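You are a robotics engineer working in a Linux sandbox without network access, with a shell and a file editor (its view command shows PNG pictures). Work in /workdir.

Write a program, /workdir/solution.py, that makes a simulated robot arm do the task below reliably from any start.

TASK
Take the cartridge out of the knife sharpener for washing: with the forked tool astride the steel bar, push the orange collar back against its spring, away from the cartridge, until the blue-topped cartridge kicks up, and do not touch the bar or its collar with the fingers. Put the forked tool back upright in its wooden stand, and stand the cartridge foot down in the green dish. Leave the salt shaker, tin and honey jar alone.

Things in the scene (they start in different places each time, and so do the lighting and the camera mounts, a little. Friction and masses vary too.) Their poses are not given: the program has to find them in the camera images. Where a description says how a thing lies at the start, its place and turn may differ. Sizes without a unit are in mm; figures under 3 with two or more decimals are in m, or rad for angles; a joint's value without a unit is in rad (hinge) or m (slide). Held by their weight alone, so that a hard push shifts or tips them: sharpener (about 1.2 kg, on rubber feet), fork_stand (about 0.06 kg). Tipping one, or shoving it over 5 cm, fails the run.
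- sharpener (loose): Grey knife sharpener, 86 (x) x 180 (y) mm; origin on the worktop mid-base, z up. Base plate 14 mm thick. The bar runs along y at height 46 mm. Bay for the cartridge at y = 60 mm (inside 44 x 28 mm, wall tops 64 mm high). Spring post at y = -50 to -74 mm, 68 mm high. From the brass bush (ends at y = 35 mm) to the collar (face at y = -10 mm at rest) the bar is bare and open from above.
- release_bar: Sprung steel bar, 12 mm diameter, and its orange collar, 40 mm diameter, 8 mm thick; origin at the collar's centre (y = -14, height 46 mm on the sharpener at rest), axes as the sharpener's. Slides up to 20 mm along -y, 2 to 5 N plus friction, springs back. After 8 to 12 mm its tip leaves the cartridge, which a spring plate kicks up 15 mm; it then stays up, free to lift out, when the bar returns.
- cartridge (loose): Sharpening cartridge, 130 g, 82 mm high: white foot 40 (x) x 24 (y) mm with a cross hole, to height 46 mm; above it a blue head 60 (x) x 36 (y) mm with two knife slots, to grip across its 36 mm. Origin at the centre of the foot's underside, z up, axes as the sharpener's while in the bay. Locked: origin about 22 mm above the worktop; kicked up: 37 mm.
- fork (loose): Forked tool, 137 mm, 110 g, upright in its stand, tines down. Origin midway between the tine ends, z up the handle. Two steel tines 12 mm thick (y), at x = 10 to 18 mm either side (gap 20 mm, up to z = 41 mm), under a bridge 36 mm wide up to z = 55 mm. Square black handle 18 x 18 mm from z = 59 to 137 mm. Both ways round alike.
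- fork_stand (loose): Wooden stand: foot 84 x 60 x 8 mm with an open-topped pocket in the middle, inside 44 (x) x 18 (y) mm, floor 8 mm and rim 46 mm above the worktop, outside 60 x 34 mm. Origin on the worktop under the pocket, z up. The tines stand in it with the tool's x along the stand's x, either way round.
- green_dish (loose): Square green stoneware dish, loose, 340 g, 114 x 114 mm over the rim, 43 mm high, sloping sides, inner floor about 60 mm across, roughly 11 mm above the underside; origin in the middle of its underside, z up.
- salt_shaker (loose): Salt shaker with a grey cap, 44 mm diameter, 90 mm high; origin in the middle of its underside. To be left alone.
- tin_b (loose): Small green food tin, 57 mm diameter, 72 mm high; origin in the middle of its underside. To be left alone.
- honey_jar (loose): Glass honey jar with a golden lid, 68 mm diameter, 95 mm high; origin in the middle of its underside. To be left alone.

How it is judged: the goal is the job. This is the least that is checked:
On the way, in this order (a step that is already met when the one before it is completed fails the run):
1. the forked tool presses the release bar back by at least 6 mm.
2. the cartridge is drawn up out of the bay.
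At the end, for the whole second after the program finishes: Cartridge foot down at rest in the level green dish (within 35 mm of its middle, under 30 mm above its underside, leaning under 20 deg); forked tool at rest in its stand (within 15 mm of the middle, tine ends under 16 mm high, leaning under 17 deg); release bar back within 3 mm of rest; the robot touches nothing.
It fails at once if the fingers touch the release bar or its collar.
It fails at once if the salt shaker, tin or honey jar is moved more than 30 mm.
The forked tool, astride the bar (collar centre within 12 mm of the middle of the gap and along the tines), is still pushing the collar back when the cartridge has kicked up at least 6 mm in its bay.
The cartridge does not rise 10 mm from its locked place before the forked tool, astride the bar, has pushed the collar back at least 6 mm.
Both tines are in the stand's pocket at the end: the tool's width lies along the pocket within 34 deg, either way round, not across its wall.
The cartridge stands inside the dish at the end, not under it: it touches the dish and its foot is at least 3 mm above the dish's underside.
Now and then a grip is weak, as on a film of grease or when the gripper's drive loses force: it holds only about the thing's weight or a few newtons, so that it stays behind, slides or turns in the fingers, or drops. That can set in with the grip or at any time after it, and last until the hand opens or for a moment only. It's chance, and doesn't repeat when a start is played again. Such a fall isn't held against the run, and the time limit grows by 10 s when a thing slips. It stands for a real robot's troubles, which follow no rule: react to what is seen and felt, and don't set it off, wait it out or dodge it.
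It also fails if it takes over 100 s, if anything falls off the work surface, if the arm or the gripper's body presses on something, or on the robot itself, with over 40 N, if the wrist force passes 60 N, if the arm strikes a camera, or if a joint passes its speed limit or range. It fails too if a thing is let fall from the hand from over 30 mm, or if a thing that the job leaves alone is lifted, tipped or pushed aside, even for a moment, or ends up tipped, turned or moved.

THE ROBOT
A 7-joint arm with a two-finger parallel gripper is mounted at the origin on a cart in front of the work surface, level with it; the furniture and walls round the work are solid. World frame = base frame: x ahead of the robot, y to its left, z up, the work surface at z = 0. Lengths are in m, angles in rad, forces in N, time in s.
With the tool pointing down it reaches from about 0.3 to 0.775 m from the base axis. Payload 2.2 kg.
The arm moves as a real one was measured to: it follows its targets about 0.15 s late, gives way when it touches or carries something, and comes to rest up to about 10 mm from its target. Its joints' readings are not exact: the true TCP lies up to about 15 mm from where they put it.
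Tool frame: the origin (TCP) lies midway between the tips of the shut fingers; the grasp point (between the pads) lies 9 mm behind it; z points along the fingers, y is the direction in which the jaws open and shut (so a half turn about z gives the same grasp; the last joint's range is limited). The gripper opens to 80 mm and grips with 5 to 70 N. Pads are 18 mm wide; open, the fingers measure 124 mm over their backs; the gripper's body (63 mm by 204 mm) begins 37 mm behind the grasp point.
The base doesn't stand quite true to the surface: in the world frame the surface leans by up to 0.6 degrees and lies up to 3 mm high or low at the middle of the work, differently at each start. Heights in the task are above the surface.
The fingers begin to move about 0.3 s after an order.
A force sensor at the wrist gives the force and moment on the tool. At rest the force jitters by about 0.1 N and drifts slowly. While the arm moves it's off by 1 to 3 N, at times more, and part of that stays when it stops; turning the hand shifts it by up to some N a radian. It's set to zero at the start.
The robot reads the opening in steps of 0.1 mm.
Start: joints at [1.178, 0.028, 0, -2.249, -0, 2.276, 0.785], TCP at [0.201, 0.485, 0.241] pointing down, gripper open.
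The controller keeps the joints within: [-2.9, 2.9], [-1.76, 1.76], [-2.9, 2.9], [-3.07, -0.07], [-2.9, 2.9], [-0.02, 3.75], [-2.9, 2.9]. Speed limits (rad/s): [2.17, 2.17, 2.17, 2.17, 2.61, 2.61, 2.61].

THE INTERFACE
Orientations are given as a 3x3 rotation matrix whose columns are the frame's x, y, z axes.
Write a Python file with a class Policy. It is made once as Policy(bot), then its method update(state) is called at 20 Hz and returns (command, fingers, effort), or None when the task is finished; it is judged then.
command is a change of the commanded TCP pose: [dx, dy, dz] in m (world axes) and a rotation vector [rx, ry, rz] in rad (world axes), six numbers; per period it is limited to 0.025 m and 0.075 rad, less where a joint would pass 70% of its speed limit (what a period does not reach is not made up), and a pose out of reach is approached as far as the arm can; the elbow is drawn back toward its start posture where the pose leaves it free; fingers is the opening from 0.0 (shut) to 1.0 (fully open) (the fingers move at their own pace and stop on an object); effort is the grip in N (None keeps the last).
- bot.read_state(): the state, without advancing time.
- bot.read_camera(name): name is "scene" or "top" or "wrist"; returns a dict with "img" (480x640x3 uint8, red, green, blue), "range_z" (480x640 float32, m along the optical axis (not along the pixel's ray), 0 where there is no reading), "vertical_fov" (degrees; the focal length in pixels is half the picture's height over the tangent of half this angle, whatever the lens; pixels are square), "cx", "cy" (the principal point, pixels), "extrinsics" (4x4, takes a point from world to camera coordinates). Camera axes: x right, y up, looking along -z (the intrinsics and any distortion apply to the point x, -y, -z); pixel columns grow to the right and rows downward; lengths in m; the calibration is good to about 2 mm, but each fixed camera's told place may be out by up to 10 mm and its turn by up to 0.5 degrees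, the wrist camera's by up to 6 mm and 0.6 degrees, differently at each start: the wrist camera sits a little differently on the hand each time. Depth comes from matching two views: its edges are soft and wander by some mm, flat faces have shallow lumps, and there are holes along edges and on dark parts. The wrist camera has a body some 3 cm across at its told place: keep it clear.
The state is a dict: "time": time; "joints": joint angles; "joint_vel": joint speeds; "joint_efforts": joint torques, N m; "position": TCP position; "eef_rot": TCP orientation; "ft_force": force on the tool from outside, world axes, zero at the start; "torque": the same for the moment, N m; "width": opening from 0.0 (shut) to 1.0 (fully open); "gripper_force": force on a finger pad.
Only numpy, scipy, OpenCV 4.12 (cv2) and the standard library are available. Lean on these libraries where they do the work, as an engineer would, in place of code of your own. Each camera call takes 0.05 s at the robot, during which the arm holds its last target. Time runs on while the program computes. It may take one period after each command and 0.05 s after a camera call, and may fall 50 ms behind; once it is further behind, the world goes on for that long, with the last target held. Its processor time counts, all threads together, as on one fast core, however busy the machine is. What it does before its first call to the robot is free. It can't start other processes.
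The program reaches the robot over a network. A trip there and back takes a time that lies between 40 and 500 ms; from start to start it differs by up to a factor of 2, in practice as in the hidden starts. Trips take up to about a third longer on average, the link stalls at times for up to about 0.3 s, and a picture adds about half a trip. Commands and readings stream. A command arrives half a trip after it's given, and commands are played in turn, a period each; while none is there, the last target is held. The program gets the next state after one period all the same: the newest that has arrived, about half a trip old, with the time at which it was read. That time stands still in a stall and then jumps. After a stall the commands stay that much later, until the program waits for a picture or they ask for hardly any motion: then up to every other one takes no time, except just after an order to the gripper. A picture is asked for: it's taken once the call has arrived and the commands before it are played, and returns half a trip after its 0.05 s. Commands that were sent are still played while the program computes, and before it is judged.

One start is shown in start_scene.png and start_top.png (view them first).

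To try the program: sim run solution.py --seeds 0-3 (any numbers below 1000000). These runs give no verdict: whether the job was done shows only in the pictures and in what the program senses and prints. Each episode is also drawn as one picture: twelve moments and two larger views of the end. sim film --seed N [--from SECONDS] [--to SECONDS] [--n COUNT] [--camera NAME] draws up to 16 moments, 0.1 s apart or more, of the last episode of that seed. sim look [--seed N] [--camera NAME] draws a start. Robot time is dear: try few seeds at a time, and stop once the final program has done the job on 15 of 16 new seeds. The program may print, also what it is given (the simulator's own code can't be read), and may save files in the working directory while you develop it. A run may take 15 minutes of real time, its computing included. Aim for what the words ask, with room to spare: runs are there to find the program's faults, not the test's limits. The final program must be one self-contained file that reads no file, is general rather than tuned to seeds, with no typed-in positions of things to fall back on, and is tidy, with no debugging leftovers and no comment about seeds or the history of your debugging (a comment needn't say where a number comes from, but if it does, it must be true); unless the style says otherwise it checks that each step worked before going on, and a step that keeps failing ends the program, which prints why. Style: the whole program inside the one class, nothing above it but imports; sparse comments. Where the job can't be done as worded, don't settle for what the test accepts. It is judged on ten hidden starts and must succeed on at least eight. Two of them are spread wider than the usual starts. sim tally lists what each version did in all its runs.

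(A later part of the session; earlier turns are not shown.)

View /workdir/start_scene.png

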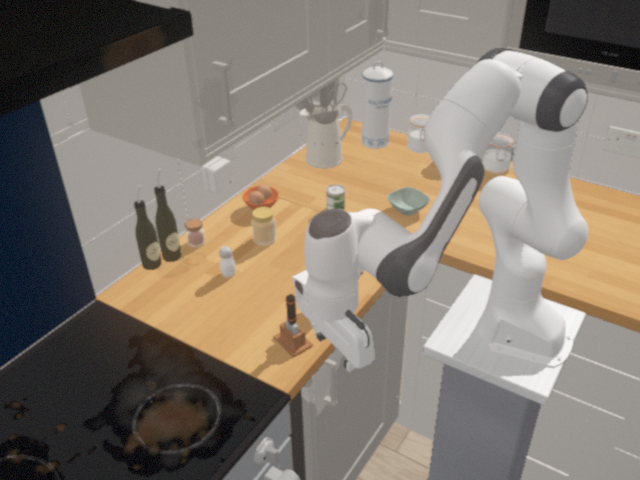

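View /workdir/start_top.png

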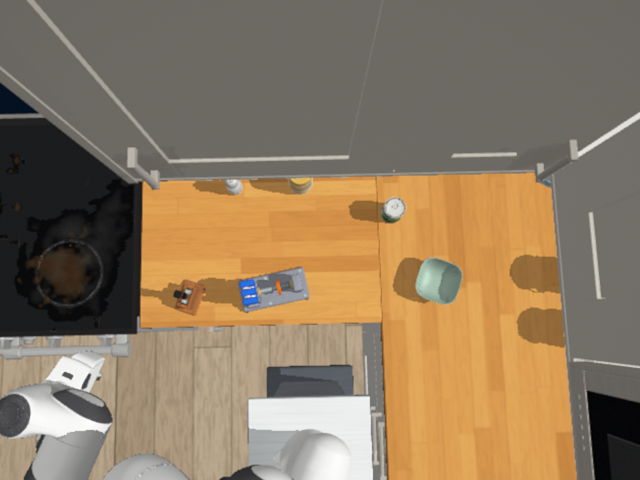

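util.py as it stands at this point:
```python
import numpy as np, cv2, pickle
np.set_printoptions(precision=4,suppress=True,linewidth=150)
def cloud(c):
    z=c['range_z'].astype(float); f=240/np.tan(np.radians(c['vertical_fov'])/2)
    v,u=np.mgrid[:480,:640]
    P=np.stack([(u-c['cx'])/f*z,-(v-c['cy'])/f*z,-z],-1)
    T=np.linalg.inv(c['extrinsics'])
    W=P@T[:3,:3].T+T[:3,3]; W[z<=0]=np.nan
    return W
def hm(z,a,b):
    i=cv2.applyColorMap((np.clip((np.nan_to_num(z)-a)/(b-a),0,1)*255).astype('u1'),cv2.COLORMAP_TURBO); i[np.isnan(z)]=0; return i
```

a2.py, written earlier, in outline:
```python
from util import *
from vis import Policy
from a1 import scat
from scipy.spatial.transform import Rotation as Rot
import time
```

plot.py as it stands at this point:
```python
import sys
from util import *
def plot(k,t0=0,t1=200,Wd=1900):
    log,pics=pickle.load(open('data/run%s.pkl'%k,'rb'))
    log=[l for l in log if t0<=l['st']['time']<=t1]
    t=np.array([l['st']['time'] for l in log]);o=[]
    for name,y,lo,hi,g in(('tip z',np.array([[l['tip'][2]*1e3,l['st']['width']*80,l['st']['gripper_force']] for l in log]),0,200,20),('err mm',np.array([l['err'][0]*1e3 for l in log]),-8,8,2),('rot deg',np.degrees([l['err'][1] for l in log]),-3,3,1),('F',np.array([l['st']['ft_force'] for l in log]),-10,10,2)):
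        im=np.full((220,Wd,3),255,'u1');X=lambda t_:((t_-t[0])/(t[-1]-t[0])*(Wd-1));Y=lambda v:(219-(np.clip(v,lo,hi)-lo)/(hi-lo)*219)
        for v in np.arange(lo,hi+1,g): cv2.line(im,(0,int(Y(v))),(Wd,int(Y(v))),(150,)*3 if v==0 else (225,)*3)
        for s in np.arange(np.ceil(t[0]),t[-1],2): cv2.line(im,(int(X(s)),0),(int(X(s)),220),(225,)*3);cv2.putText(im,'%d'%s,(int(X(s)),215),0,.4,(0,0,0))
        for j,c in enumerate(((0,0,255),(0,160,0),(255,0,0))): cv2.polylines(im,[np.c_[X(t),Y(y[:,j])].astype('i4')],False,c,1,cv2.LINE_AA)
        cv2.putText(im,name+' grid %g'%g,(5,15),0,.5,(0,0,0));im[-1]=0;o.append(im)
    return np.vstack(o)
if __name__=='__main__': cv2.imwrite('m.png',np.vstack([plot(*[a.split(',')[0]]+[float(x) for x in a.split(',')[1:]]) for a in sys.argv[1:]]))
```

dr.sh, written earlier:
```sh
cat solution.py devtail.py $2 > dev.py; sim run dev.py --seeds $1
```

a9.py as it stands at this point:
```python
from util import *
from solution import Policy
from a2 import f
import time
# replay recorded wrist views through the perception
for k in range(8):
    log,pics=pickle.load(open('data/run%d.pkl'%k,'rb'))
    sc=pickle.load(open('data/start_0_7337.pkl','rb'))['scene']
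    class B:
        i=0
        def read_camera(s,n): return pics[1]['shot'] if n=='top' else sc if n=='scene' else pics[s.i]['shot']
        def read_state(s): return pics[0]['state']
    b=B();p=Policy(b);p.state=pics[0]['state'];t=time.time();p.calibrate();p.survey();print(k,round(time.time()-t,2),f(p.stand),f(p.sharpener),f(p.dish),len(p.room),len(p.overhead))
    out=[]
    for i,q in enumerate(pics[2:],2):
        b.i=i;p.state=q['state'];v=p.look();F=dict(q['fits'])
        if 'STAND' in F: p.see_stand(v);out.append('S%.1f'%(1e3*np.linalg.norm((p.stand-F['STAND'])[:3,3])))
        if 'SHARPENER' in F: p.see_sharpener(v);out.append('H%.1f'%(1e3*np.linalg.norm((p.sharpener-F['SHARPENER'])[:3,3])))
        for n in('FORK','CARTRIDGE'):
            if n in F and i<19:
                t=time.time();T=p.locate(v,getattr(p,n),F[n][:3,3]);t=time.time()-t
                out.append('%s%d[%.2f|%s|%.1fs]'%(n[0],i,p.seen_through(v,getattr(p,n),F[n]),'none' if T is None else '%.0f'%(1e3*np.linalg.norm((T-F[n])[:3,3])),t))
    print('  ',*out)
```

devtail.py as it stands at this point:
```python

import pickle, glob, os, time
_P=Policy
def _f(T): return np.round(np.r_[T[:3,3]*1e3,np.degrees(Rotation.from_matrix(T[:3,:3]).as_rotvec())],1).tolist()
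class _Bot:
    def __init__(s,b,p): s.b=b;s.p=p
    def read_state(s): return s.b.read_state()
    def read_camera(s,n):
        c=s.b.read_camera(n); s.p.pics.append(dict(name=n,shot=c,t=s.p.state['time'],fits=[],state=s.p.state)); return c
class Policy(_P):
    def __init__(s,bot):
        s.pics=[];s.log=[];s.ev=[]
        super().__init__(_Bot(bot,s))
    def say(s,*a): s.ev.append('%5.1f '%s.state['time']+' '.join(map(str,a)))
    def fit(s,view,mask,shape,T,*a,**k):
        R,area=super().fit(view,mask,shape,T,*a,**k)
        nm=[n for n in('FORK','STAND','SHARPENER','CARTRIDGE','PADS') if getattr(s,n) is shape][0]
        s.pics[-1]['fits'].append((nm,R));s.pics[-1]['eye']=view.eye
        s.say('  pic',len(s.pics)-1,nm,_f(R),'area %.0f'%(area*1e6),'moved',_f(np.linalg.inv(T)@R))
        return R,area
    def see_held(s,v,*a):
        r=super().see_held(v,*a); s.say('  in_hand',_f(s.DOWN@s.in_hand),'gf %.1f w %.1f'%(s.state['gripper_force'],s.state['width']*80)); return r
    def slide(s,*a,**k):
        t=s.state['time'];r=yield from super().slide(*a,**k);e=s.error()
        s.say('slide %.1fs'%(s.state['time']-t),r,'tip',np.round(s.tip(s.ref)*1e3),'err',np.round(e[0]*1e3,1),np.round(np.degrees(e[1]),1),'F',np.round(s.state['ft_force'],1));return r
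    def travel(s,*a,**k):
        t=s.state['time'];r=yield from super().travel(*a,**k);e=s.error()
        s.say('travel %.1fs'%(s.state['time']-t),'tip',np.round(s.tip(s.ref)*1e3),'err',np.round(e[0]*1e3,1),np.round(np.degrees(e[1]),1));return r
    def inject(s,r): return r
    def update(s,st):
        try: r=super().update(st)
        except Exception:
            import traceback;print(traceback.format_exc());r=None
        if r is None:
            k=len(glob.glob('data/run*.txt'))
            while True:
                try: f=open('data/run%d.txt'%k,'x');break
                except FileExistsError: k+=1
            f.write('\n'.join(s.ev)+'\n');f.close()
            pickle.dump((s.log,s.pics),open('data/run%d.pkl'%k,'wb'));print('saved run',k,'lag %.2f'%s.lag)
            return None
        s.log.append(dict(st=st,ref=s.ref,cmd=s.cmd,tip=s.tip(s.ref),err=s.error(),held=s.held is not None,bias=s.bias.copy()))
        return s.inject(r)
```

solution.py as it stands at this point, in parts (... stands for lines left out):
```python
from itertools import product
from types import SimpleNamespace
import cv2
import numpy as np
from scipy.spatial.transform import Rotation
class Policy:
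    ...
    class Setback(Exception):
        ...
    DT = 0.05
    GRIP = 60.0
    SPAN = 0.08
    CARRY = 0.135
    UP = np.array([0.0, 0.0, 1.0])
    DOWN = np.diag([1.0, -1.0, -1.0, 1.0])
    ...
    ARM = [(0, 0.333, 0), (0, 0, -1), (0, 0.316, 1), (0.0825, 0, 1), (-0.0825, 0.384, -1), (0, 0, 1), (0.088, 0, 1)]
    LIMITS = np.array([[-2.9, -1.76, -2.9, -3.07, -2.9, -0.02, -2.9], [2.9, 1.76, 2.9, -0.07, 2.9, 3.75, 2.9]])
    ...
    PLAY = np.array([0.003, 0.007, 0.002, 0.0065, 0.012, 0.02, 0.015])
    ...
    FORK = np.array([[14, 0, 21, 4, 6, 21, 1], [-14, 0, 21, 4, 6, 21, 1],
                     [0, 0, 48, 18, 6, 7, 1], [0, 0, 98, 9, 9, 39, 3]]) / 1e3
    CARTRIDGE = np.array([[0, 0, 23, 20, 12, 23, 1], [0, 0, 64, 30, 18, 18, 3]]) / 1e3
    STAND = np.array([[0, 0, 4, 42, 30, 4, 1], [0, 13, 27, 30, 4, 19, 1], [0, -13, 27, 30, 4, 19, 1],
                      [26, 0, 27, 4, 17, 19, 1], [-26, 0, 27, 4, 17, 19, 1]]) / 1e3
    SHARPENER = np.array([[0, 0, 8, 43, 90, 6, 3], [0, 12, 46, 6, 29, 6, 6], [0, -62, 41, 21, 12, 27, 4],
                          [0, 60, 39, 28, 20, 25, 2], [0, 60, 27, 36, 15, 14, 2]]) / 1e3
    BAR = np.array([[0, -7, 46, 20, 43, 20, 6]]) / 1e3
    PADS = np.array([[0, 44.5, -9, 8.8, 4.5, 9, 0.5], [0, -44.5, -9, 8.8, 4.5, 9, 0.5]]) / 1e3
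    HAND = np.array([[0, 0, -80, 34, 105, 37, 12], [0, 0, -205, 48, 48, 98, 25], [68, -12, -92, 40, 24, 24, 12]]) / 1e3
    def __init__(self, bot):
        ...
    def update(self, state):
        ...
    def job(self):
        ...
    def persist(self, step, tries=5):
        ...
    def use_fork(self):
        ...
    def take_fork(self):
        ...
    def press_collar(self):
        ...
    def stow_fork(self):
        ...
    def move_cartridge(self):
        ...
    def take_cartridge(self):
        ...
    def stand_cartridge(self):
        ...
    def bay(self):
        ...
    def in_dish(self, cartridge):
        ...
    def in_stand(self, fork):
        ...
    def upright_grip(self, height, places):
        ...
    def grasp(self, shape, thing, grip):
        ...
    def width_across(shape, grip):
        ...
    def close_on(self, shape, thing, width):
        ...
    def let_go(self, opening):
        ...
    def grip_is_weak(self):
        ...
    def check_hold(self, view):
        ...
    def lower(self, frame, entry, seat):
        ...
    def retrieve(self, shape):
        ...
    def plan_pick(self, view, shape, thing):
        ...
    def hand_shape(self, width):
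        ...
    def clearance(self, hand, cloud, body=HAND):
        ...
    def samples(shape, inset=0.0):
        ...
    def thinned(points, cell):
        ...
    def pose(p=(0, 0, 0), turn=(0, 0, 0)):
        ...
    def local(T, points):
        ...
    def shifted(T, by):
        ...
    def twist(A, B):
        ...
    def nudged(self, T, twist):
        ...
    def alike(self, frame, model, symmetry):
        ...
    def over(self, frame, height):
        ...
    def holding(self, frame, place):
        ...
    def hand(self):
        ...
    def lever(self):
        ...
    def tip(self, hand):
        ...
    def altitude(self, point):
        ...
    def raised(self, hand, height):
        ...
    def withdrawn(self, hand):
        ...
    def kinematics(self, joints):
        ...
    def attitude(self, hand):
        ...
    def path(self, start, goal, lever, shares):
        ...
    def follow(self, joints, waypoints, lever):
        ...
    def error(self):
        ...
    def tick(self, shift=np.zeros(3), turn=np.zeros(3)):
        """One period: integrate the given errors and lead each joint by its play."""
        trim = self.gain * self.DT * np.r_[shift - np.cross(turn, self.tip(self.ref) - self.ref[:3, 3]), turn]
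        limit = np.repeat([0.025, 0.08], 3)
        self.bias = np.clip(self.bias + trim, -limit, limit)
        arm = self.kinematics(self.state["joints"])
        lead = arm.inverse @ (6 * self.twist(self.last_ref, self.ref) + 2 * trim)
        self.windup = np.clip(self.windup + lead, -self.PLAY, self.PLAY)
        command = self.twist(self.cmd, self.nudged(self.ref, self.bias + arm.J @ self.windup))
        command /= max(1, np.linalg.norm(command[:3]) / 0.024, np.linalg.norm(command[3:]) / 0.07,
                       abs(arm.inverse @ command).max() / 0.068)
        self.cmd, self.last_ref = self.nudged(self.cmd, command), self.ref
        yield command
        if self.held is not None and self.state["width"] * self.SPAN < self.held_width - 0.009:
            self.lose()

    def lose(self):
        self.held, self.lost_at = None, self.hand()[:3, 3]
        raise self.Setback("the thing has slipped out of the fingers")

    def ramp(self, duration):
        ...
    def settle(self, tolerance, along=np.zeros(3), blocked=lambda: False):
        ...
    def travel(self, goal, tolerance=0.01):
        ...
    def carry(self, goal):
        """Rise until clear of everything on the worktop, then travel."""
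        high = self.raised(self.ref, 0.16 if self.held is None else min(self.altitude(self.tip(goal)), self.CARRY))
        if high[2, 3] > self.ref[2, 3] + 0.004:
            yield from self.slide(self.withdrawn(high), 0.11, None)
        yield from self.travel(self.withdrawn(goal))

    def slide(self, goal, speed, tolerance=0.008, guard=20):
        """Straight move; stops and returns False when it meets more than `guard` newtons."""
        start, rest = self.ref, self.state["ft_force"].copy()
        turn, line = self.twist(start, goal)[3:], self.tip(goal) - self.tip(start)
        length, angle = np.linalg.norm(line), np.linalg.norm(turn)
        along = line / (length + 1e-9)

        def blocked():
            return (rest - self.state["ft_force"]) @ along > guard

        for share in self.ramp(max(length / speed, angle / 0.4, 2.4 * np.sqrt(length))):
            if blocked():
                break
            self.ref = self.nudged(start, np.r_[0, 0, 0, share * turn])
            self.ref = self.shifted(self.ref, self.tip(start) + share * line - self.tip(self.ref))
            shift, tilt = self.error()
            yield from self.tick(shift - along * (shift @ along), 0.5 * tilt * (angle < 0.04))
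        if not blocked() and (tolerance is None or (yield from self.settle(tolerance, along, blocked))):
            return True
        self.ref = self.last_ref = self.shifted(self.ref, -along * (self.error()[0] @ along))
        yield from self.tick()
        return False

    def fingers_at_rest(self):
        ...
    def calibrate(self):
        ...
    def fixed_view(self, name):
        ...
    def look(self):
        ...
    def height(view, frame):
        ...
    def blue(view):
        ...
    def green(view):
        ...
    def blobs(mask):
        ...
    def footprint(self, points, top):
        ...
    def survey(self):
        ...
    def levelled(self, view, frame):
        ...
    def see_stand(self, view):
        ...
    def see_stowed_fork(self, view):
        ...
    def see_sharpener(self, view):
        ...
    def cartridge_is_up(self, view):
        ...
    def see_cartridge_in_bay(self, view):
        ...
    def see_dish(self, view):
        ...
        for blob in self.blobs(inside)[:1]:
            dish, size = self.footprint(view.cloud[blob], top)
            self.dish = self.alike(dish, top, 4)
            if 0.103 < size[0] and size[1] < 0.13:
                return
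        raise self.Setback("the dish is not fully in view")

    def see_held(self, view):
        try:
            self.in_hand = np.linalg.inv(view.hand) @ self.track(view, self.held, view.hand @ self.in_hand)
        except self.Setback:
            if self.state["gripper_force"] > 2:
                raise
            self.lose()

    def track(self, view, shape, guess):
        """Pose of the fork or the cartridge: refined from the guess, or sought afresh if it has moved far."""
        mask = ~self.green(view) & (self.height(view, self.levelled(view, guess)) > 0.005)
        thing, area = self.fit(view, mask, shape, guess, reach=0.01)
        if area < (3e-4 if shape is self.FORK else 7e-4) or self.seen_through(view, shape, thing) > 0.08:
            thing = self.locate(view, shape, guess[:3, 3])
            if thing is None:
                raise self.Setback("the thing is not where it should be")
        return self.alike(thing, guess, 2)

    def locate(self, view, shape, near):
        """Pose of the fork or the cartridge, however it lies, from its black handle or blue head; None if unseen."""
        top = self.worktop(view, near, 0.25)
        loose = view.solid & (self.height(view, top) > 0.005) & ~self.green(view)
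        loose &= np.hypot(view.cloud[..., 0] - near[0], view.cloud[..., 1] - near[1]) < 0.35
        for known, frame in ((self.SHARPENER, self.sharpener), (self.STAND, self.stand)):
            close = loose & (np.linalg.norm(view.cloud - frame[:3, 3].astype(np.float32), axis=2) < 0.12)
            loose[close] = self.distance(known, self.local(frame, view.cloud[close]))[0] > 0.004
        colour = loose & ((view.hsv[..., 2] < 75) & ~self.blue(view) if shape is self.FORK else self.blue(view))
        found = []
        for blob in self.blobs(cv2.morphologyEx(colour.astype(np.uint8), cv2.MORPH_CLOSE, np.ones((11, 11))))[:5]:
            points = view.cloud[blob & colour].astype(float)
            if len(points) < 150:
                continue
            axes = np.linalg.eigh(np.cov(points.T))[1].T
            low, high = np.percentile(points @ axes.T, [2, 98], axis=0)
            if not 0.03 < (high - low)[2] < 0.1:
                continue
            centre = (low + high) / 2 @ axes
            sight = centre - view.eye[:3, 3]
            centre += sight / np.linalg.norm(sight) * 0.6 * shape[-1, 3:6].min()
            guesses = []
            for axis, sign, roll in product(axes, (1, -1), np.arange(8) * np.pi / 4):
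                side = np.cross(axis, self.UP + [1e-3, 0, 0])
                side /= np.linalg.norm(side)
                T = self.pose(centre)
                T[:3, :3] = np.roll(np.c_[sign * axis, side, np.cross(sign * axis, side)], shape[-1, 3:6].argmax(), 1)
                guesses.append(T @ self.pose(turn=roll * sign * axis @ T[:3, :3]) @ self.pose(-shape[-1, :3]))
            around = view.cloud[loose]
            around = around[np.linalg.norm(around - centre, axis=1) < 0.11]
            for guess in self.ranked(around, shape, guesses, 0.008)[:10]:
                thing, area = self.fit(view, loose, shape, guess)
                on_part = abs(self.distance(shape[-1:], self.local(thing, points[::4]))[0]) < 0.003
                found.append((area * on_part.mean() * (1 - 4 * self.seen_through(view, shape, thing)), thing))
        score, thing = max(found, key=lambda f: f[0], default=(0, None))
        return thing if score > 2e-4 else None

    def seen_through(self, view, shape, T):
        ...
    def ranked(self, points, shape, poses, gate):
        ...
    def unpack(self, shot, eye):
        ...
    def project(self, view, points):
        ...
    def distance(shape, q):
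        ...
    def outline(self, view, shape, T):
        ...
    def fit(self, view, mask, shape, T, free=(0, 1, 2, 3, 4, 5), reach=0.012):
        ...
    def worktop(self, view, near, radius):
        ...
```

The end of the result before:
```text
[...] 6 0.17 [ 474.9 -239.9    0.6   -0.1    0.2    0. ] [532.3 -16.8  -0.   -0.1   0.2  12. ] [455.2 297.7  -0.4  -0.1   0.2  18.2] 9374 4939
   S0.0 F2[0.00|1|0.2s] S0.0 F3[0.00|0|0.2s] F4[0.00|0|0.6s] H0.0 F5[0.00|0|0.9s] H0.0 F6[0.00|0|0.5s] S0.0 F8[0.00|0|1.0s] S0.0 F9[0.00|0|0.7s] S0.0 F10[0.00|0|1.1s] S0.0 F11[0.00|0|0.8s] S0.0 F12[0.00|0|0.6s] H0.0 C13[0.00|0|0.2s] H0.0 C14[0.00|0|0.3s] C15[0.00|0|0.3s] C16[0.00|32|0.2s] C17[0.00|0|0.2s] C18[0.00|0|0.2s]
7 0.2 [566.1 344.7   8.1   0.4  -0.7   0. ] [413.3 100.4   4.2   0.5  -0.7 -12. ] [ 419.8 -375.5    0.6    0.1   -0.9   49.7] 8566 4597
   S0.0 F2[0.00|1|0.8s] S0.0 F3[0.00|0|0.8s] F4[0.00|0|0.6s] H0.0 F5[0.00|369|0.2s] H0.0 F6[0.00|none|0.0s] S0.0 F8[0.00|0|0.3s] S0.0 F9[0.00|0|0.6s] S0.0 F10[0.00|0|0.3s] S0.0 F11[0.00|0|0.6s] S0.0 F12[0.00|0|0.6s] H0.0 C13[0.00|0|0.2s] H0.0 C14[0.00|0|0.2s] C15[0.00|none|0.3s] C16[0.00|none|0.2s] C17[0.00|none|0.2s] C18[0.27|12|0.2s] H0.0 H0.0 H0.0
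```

```bash
cd /workdir; cat > a10.py <<'E'
from util import *
from solution import Policy
from a2 import f,draw
p=Policy(None);o=[]
for k in range(8):
    log,pics=pickle.load(open('data/run%d.pkl'%k,'rb'))
    for i,q in enumerate(pics):
        F=dict(q['fits'])
        if 'SHARPENER' in F: p.sharpener=F['SHARPENER']
        if 'STAND' in F: p.stand=F['STAND']
        if i in(2,5) and 'FORK' in F:
            v=p.unpack(q['shot'],q['eye']);d=p.distance(p.FORK[-1:],p.local(F['FORK'],v.cloud[v.solid]))[0];V=v.hsv[v.solid][:,2]
            s=''
            if 'SHARPENER' in F: s=np.percentile(V[abs(p.distance(p.SHARPENER,p.local(F['SHARPENER'],v.cloud[v.solid]))[0])<.002],[5,30,60])
            print(k,i,np.percentile(V[abs(d)<.002],[10,50,80,90]),s)
        if k==7 and i in(5,18):
            v=p.unpack(q['shot'],q['eye']);im=cv2.resize(np.ascontiguousarray(q['shot']['img'][...,::-1]),None,fx=1.5,fy=1.5)
            if i==18: T=p.locate(v,p.CARTRIDGE,F['CARTRIDGE'][:3,3]);print(f(T));draw(p,im,v,p.CARTRIDGE,T,1.5)
            o.append(im)
cv2.imwrite('m.png',np.hstack(o))
E
python3 a10.py
```

View /workdir/m.png

```text
0 2 [35.  40.  46.  73.7] 
0 5 [13. 18. 36. 56.] [ 77. 110. 130.]
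1 2 [14. 18. 24. 72.] 
1 5 [ 9. 13. 22. 56.] [61. 79. 92.]
2 2 [11. 19. 23. 60.] 
2 5 [11. 16. 25. 62.] [ 57.  91. 106.]
3 2 [15.7 19.  22.  56. ] 
3 5 [16. 19. 29. 54.] [66. 70. 71.]
4 2 [ 6. 12. 18. 68.] 
4 5 [ 7. 12. 21. 52.] [ 67.  132.  145.6]
5 2 [35. 38. 42. 67.] 
5 5 [30. 33. 37. 77.] 
6 2 [10.  14.  21.  63.4] 
6 5 [ 9. 13. 21. 52.] [52. 71. 91.]
7 2 [16. 19. 25. 71.] 
7 5 [ 8. 12. 21. 42.] [53. 72. 84.]
[ 410.1 -386.    24.6  -39.5    6.7   -4.6]
```

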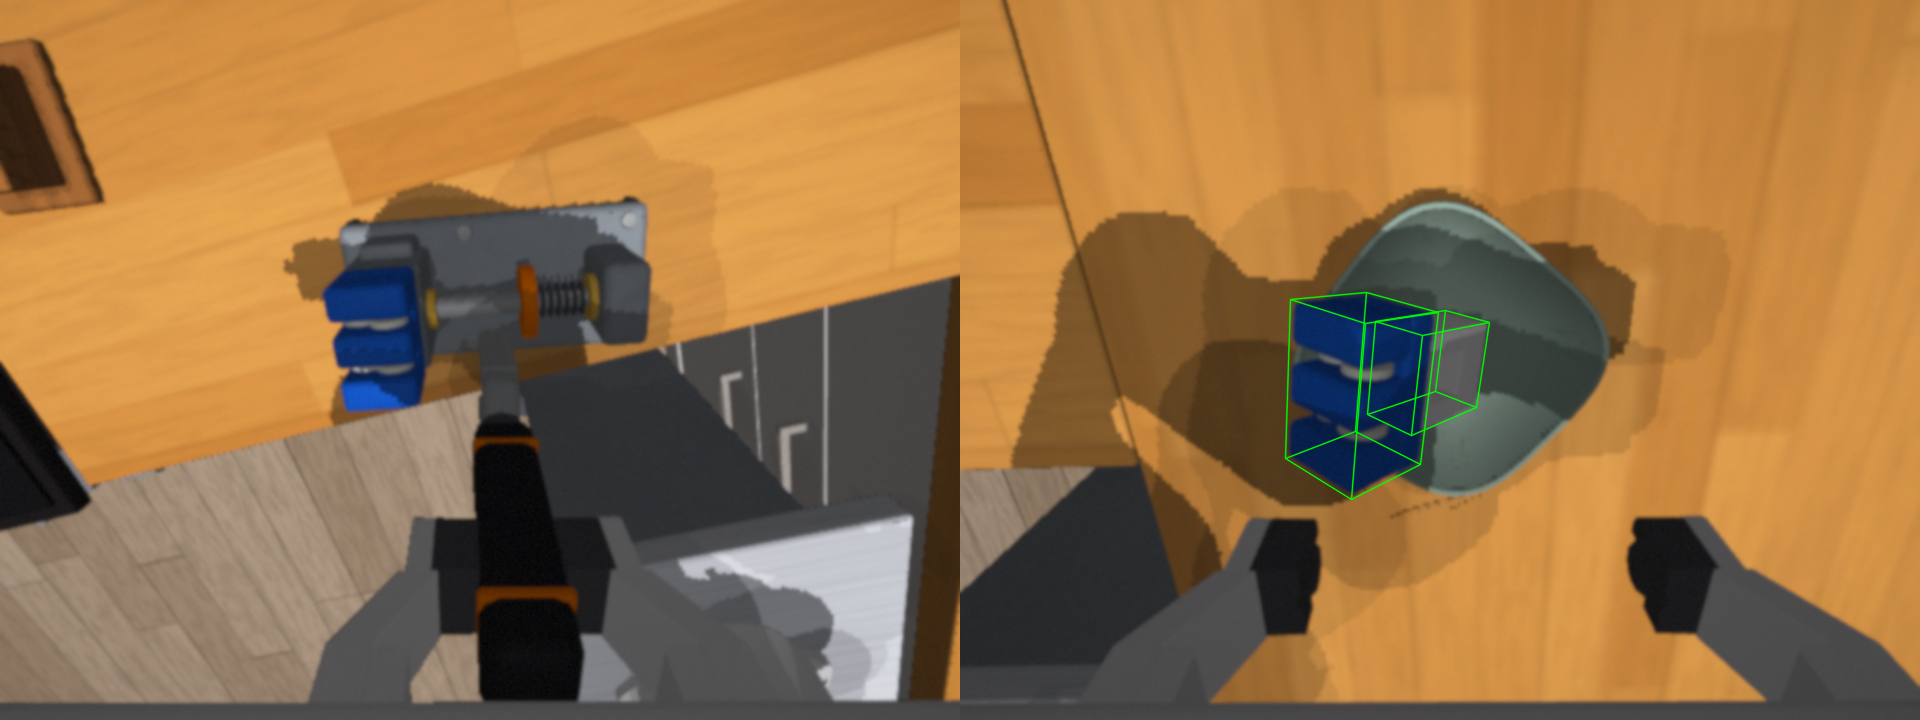

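```bash
cd /workdir; python3 - <<'E'
s=open('solution.py').read()
a=s[s.index('    def see_held'):s.index('    def locate')]
b='''    def see_held(self, view):
        self.in_hand = np.linalg.inv(view.hand) @ self.track(view, self.held, view.hand @ self.in_hand)

    def track(self, view, shape, guess):
        """Pose of the fork or the cartridge, which may have slid or turned from the guess."""
        centre = shape[-1, :3]
        mask = view.solid & ~self.green(view) & (view.cloud[..., 2] > self.sharpener[2, 3] - 0.01)
        if self.altitude(guess[:3] @ [*centre, 1]) < 0.1:
            mask &= self.height(view, self.levelled(view, guess)) > 0.005
        points = view.cloud[mask]
        points = points[np.linalg.norm(points - guess[:3] @ [*centre, 1], axis=1) < 1.1 * centre[2]]
        slips = [guess @ self.pose(centre, angle * axis) @ self.pose(-centre + [0, 0, slide])
                 for axis, angle, slide in product(np.eye(3)[:2], np.arange(-4, 5) * 0.17, np.arange(-3, 2) * 0.01)]
        fits = [self.fit(view, mask, shape, T, reach=0.01) for T in [guess] + self.ranked(points, shape, slips, 0.006)[:2]]
        score, thing = max(((area * (1 - 4 * self.seen_through(view, shape, T)), T) for T, area in fits),
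                           key=lambda fit: fit[0])
        if score < (3e-4 if shape is self.FORK else 6e-4):
            thing = self.locate(view, shape, guess[:3, 3])
            if thing is None:
                raise self.Setback("the thing is not where it should be")
        return self.alike(thing, guess, 2)

'''
s=s.replace(a,b)
s=s.replace("(view.hsv[..., 2] < 75) & ~self.blue","(view.hsv[..., 2] < 55) & ~self.blue").replace("near[1]) < 0.35","near[1]) < 0.3")
s=s.replace("if not 0.03 < (high - low)[2] < 0.1:","if not 0.03 < (high - low)[2] < 0.1 or (high - low)[1] > 4 * shape[-1, 3:6].min():")
s=s.replace('''            self.lose()

    def lose(self):
        self.held, self.lost_at = None, self.hand()[:3, 3]
        raise self.Setback("the thing has slipped out of the fingers")
''','''            self.held, self.lost_at = None, self.hand()[:3, 3]
            raise self.Setback("the thing has slipped out of the fingers")
''')
open('solution.py','w').write(s)
s=open('a9.py').read()
s=s.replace("T=p.locate(v,getattr(p,n),F[n][:3,3])","c=getattr(p,n)[-1,:3];T=p.track(v,getattr(p,n),F[n]@p.pose([0,0,np.random.uniform(0,.025)])@p.pose(c,[0,np.random.uniform(-.4,.4),0])@p.pose(-c))").replace("n in F and i<19","n in F and i<19 and (q['state']['width']<.5 or i>15)")
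open('a9b.py','w').write(s)
s=open('devtail.py').read()
s=s.replace('''        s.say('  pic',len(s.pics)-1,nm,_f(R),'area %.0f'%(area*1e6),'moved',_f(np.linalg.inv(T)@R))
''','''        if nm=='PADS': s.say('PADS',_f(R))
''').replace("s.pics[-1]['fits'].append((nm,R));s.pics[-1]['eye']=view.eye","s.pics[-1]['eye']=view.eye")
s=s.replace('''    def slide(s''','''    def note(s,nm,T,*a):
        if T is not None: s.pics[-1]['fits'].append((nm,T))
        s.say('  pic',len(s.pics)-1,nm,None if T is None else _f(T),*a);return T
    def track(s,v,sh,g):
        T=super().track(v,sh,g);return s.note('FORK' if sh is s.FORK else 'CARTRIDGE',T,'moved',_f(np.linalg.inv(g)@T))
    def locate(s,v,sh,g): return s.note('FORK' if sh is s.FORK else 'CARTRIDGE',super().locate(v,sh,g),'located')
    def see_stand(s,v): super().see_stand(v);s.note('STAND',s.stand)
    def see_sharpener(s,v): super().see_sharpener(v);s.note('SHARPENER',s.sharpener)
    def see_dish(s,v): super().see_dish(v);s.say('  dish',_f(s.dish))
    def see_stowed_fork(s,v): T=super().see_stowed_fork(v);return s.note('FORK',T,'seat',_f(np.linalg.inv(s.stand)@T))
    def in_dish(s,T): s.say('  IN_DISH',_f(np.linalg.inv(s.dish)@T));return super().in_dish(T)
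    def plan_pick(s,v,sh,T):
        t=time.process_time();r=super().plan_pick(v,sh,T);s.say('  plan grip',_f(r[0]@s.DOWN),'att',np.degrees(s.attitude(T@r[0])).round(),'holder',_f(r[2]),'%.1fs'%(time.process_time()-t));return r
    def slide(s''',1).replace("np.round(np.degrees(e[1]),1));return r","np.round(np.degrees(e[1]),1),'q',s.state['joints'].round(2));return r")
open('devtail.py','w').write(s)
E
python3 a9b.py | grep -v '^[0-9]' | sed 's/[SH]0\.[0-9] //g'; bash dr.sh 7-8 | grep -v drawn; cat data/run8.txt; python3 plot.py 8 9
```

View /workdir/m.png

```text
   F4[0.00|13|0.1s] F5[0.00|0|0.1s] F6[0.00|0|0.1s] F8[0.00|0|0.1s] F9[0.00|11|0.1s] C13[0.00|0|0.1s] C14[0.00|0|0.1s] C15[0.00|0|0.1s] C16[0.00|0|0.3s]
   F4[0.00|11|0.1s] F5[0.00|0|0.1s] F6[0.00|0|0.1s] F8[0.00|18|0.1s] F9[0.00|0|0.1s] C13[0.00|0|0.1s] C14[0.00|0|0.1s] C15[0.00|0|0.1s] C16[0.00|0|0.1s]
   F4[0.00|0|0.1s] F5[0.00|0|0.1s] F6[0.00|0|0.1s] F8[0.00|0|0.1s] F9[0.00|0|0.1s] C13[0.00|0|0.1s] C14[0.00|0|0.1s] C15[0.00|0|0.1s] C16[0.01|0|0.1s]
   F4[0.00|0|0.1s] F5[0.00|0|0.1s] F6[0.00|0|0.1s] F8[0.00|0|0.1s] F9[0.00|0|0.1s] C13[0.00|0|0.1s] C14[0.00|0|0.1s] C15[0.00|0|0.1s] C16[0.00|0|0.1s]
   F4[0.00|0|0.1s] F5[0.00|0|0.1s] F6[0.00|0|0.1s] F8[0.00|0|0.1s] F9[0.00|0|0.1s] C13[0.00|0|0.1s] C14[0.00|0|0.1s] C15[0.00|0|0.1s] C16[0.00|0|0.1s]
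   F4[0.00|8|0.1s] F6[0.00|0|0.1s] F7[0.00|12|0.1s] F8[0.00|0|0.1s] F10[0.00|0|0.1s] F11[0.00|12|0.1s] C15[0.00|0|0.1s] C16[0.00|0|0.1s] C17[0.00|0|0.1s] C18[0.01|0|0.1s]
   F4[0.00|0|0.1s] F5[0.00|0|0.1s] F6[0.00|0|0.1s] F8[0.00|0|0.1s] F9[0.00|0|0.1s] F10[0.00|0|0.1s] F11[0.00|0|0.1s] C15[0.00|0|0.1s] C16[0.00|0|0.1s] C17[0.00|0|0.1s] C18[0.00|0|0.1s]
   F4[0.00|0|0.1s] F5[0.00|0|0.1s] F6[0.00|0|0.1s] F8[0.00|0|0.1s] F9[0.00|0|0.1s] F10[0.00|0|0.1s] F11[0.00|0|0.1s] C15[0.00|0|0.1s] C16[0.00|0|0.1s] C17[0.00|0|0.1s] C18[0.27|13|0.1s] H0.0
seed 7: ran (40.13 s, 1.24 s of it while the program computed)
  peaks (forces smoothed over 0.04 s; joint_speed as a share of its limit): {'wrist_N': 4.19, 'joint_speed': 0.39}
  printed:
    36.9 s: the release bar has not sprung back
    37.4 s: the release bar has not sprung back
    37.8 s: the release bar has not sprung back
    38.1 s: the release bar has not sprung back
    38.4 s: the release bar has not sprung back
    Giving up: move_cartridge failed 5 times, last because the release bar has not sprung back
    saved run 8 lag 0.28
seed 8: ran (53.37 s, 2.01 s of it while the program computed)
  peaks (forces smoothed over 0.04 s; joint_speed as a share of its limit): {'wrist_N': 10.6, 'joint_speed': 0.31}
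  printed:
    36.1 s: the fork did not go down into its pocket
    41.8 s: the fork did not go down into its pocket
    50.0 s: the release bar has not sprung back
    50.5 s: the release bar has not sprung back
    51.0 s: the release bar has not sprung back
    51.4 s: the release bar has not sprung back
    51.8 s: the release bar has not sprung back
    Giving up: move_cartridge failed 5 times, last because the release bar has not sprung back
    saved run 9 lag 0.28
2 run
  0.0 PADS [0.9, -1.2, -1.6, 0.0, 0.0, 0.0]
  2.5 travel 2.5s tip [487. 298. 198.] err [-3.6  4.8 -0.5] [ 0.1  0.6 -0.3] q [ 0.79  0.22 -0.26 -2.13  0.07  2.37  1.27]
  2.5   pic 3 STAND [573.0, 341.2, 13.8, 0.6, -1.4, -8.1]
  2.5   pic 3 FORK [573.2, 342.6, 21.3, 1.4, -1.6, -8.1] seat [0.3, 1.4, 7.5, 0.8, -0.1, 0.0]
  3.9 travel 1.3s tip [570. 339. 177.] err [ 0.9 -1.5  0.9] [ 0.1 -0.  -0.4] q [ 0.78  0.44 -0.24 -1.92 -0.03  2.52  1.51]
  3.9   pic 4 STAND [573.1, 339.4, 13.6, 0.4, -1.4, -7.3]
  3.9   pic 4 FORK [573.3, 339.4, 21.0, 0.4, -1.4, -7.3] seat [0.4, 0.1, 7.4, -0.0, -0.0, 0.0]
  5.2 slide 1.3s True tip [572. 339. 134.] err [1.  0.6 0.1] [ 0.5 -0.1 -0.9] F [-0.5 -1.   0.1]
  6.0 slide 0.8s True tip [572. 339. 122.] err [ 0.  -0.1 -0.5] [-0.2 -0.3  0.3] F [-0.6 -1.2  0.3]
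  8.4 slide 1.5s True tip [572. 339.  72.] err [0.1 0.5 6. ] [ 0.5 -0.1 -0.5] F [-0.5 -0.9 -0.6]
  8.4   pic 5 FORK [570.4, 337.2, 65.9, -1.0, -1.4, -5.1] moved [-1.2, -1.3, -0.2, -0.5, 0.2, 1.2]
  8.4   in_hand [-20.8, -1.3, -100.1, -0.8, 10.1, 1.8] gf 59.9 w 17.5
  9.4 slide 0.9s True tip [537. 317. 129.] err [-19.  -10.7  21.7] [-0.  -0.2  0.6] F [-0.1 -1.2 -0.3]
 10.8 travel 1.5s tip [414. 112. 129.] err [-1.3  1.   1.6] [ 0.2 -0.9  0.1] q [ 0.46 -0.29 -0.2  -2.68 -0.22  2.55  1.46]
 10.8   pic 6 SHARPENER [422.4, 104.0, 9.0, 0.3, -1.3, -8.9]
 10.8   pic 6 FORK [415.2, 111.8, 128.0, 0.4, -0.1, -11.7] moved [0.3, 0.0, 0.0, 0.0, -0.2, 0.4]
 10.8   in_hand [-20.5, -1.3, -100.2, -0.7, 10.0, 2.1] gf 59.9 w 17.5
 13.6 slide 2.8s True tip [423. 116.  81.] err [-0.6  0.7  3.6] [ 0.7 -0.3 -0.7] F [-0.3 -1.  -1.1]
 13.6   pic 7 SHARPENER [421.6, 105.5, 8.6, 0.3, -1.3, -8.7]
 13.6   pic 7 FORK [419.7, 117.7, 75.9, -0.3, -0.9, -7.7] moved [0.0, -0.3, 0.0, -0.1, 0.0, 0.7]
 13.6   in_hand [-20.5, -1.6, -100.2, -0.8, 10.0, 2.9] gf 59.9 w 17.5
 17.6 slide 4.0s True tip [422. 117.  67.] err [-1.5 -1.5  2. ] [-0.2  0.2  0.3] F [-0.4 -1.1 -0.9]
 19.5 slide 1.9s True tip [423. 117.  34.] err [-0.2  0.6 -0.4] [-0.2 -0.3  0. ] F [-0.7 -1.2 -1.3]
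 21.8 slide 2.2s True tip [418.  87.  33.] err [-0.6 -0.9 -0.5] [-0.1  0.4 -0.1] F [ 1.2  2.6 -0.6]
 23.2 slide 1.4s True tip [422. 113.  34.] err [ 4.5  5.6 -0.6] [-0.  -0.4 -0.4] F [-0.5 -1.  -0.6]
 24.0 slide 0.8s True tip [422. 117.  79.] err [-7.1  1.   5.5] [0.5 0.3 0.2] F [-0.  -0.8  0. ]
 24.6 slide 0.6s True tip [422. 117. 144.] err [-8.7 -0.2 21.4] [0.3 0.8 0.5] F [-0.9 -1.1 -0.3]
 26.3 travel 1.7s tip [535. 318. 149.] err [ 6.  -1.5  6.1] [-0.3 -0.7 -0.4] q [ 0.41  0.21  0.15 -2.04 -0.19  2.4   1.65]
 26.3   pic 9 FORK [529.7, 319.4, 142.6, 0.8, -0.6, -7.6] moved [-0.2, 0.3, -0.0, 0.1, 0.1, -0.7]
 26.3   in_hand [-20.7, -1.3, -100.2, -0.8, 10.1, 2.2] gf 59.9 w 17.5
 26.3   pic 9 STAND [575.2, 339.1, 14.4, 0.4, -1.5, -7.3]
 28.1 slide 1.8s True tip [573. 339.  79.] err [-0.7 -0.4 -2.2] [-0.   0.  -0.1] F [-0.4 -1.  -0.6]
 28.1   pic 10 FORK [574.9, 339.0, 82.0, 0.4, -1.7, -7.3] moved [0.1, -0.1, -0.0, -0.0, -0.0, -0.2]
 28.1   in_hand [-20.6, -1.4, -100.2, -0.8, 10.1, 2.0] gf 59.9 w 17.5
 28.1   pic 10 STAND [573.7, 338.9, 13.7, 0.5, -1.5, -7.4]
 31.7 slide 3.7s True tip [572. 339.  66.] err [-0.2 -0.1 -0.3] [-0.   0.2 -0.2] F [-0.4 -1.1 -0.8]
 33.5 slide 1.8s True tip [573. 339.  22.] err [-0.9 -0.5 -2.4] [ 0.1  0.1 -0.3] F [-0.2 -1.1 -0.9]
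 35.3 slide 0.8s True tip [572. 337. 174.] err [-2.7  1.4 -2.7] [-0.1  0.   0.5] F [-0.5 -1.3  1.4]
 35.3   pic 11 STAND [573.4, 339.1, 13.6, 0.5, -1.4, -7.2]
 35.3   pic 11 FORK [575.6, 337.6, 21.1, 0.1, -1.5, -7.2] seat [2.6, -1.0, 7.4, -0.3, -0.1, -0.0]
 36.9 travel 1.6s tip [427. 164. 179.] err [-2.6  1.9  2.2] [ 0.6 -0.4  0.5] q [ 0.45 -0.04 -0.09 -2.53 -0.03  2.51  1.33]
 36.9   pic 12 SHARPENER [424.0, 104.6, 8.4, 0.5, -1.3, -9.1]
 37.4 travel 0.4s tip [429. 163. 179.] err [1.  0.8 1.6] [ 0.7 -0.5  0.1] q [ 0.45 -0.04 -0.09 -2.53 -0.02  2.51  1.33]
 37.4   pic 13 SHARPENER [424.0, 104.5, 8.4, 0.5, -1.3, -9.0]
 37.8 travel 0.4s tip [429. 163. 179.] err [-2.5  0.9 -0.5] [0.3 0.1 0.4] q [ 0.45 -0.04 -0.09 -2.53 -0.02  2.51  1.33]
 37.8   pic 14 SHARPENER [424.0, 104.3, 8.3, 0.5, -1.4, -9.0]
 38.1 travel 0.3s tip [429. 163. 179.] err [-2.8  0.9 -0.6] [0.3 0.  0.4] q [ 0.45 -0.04 -0.09 -2.53 -0.02  2.51  1.32]
 38.1   pic 15 SHARPENER [424.0, 104.3, 8.3, 0.4, -1.3, -9.0]
 38.4 travel 0.3s tip [429. 163. 179.] err [-1.4  1.3  0.6] [ 0.3 -0.1  0.3] q [ 0.44 -0.04 -0.08 -2.53 -0.02  2.51  1.32]
 38.4   pic 16 SHARPENER [423.9, 104.3, 8.4, 0.4, -1.4, -9.0]
```

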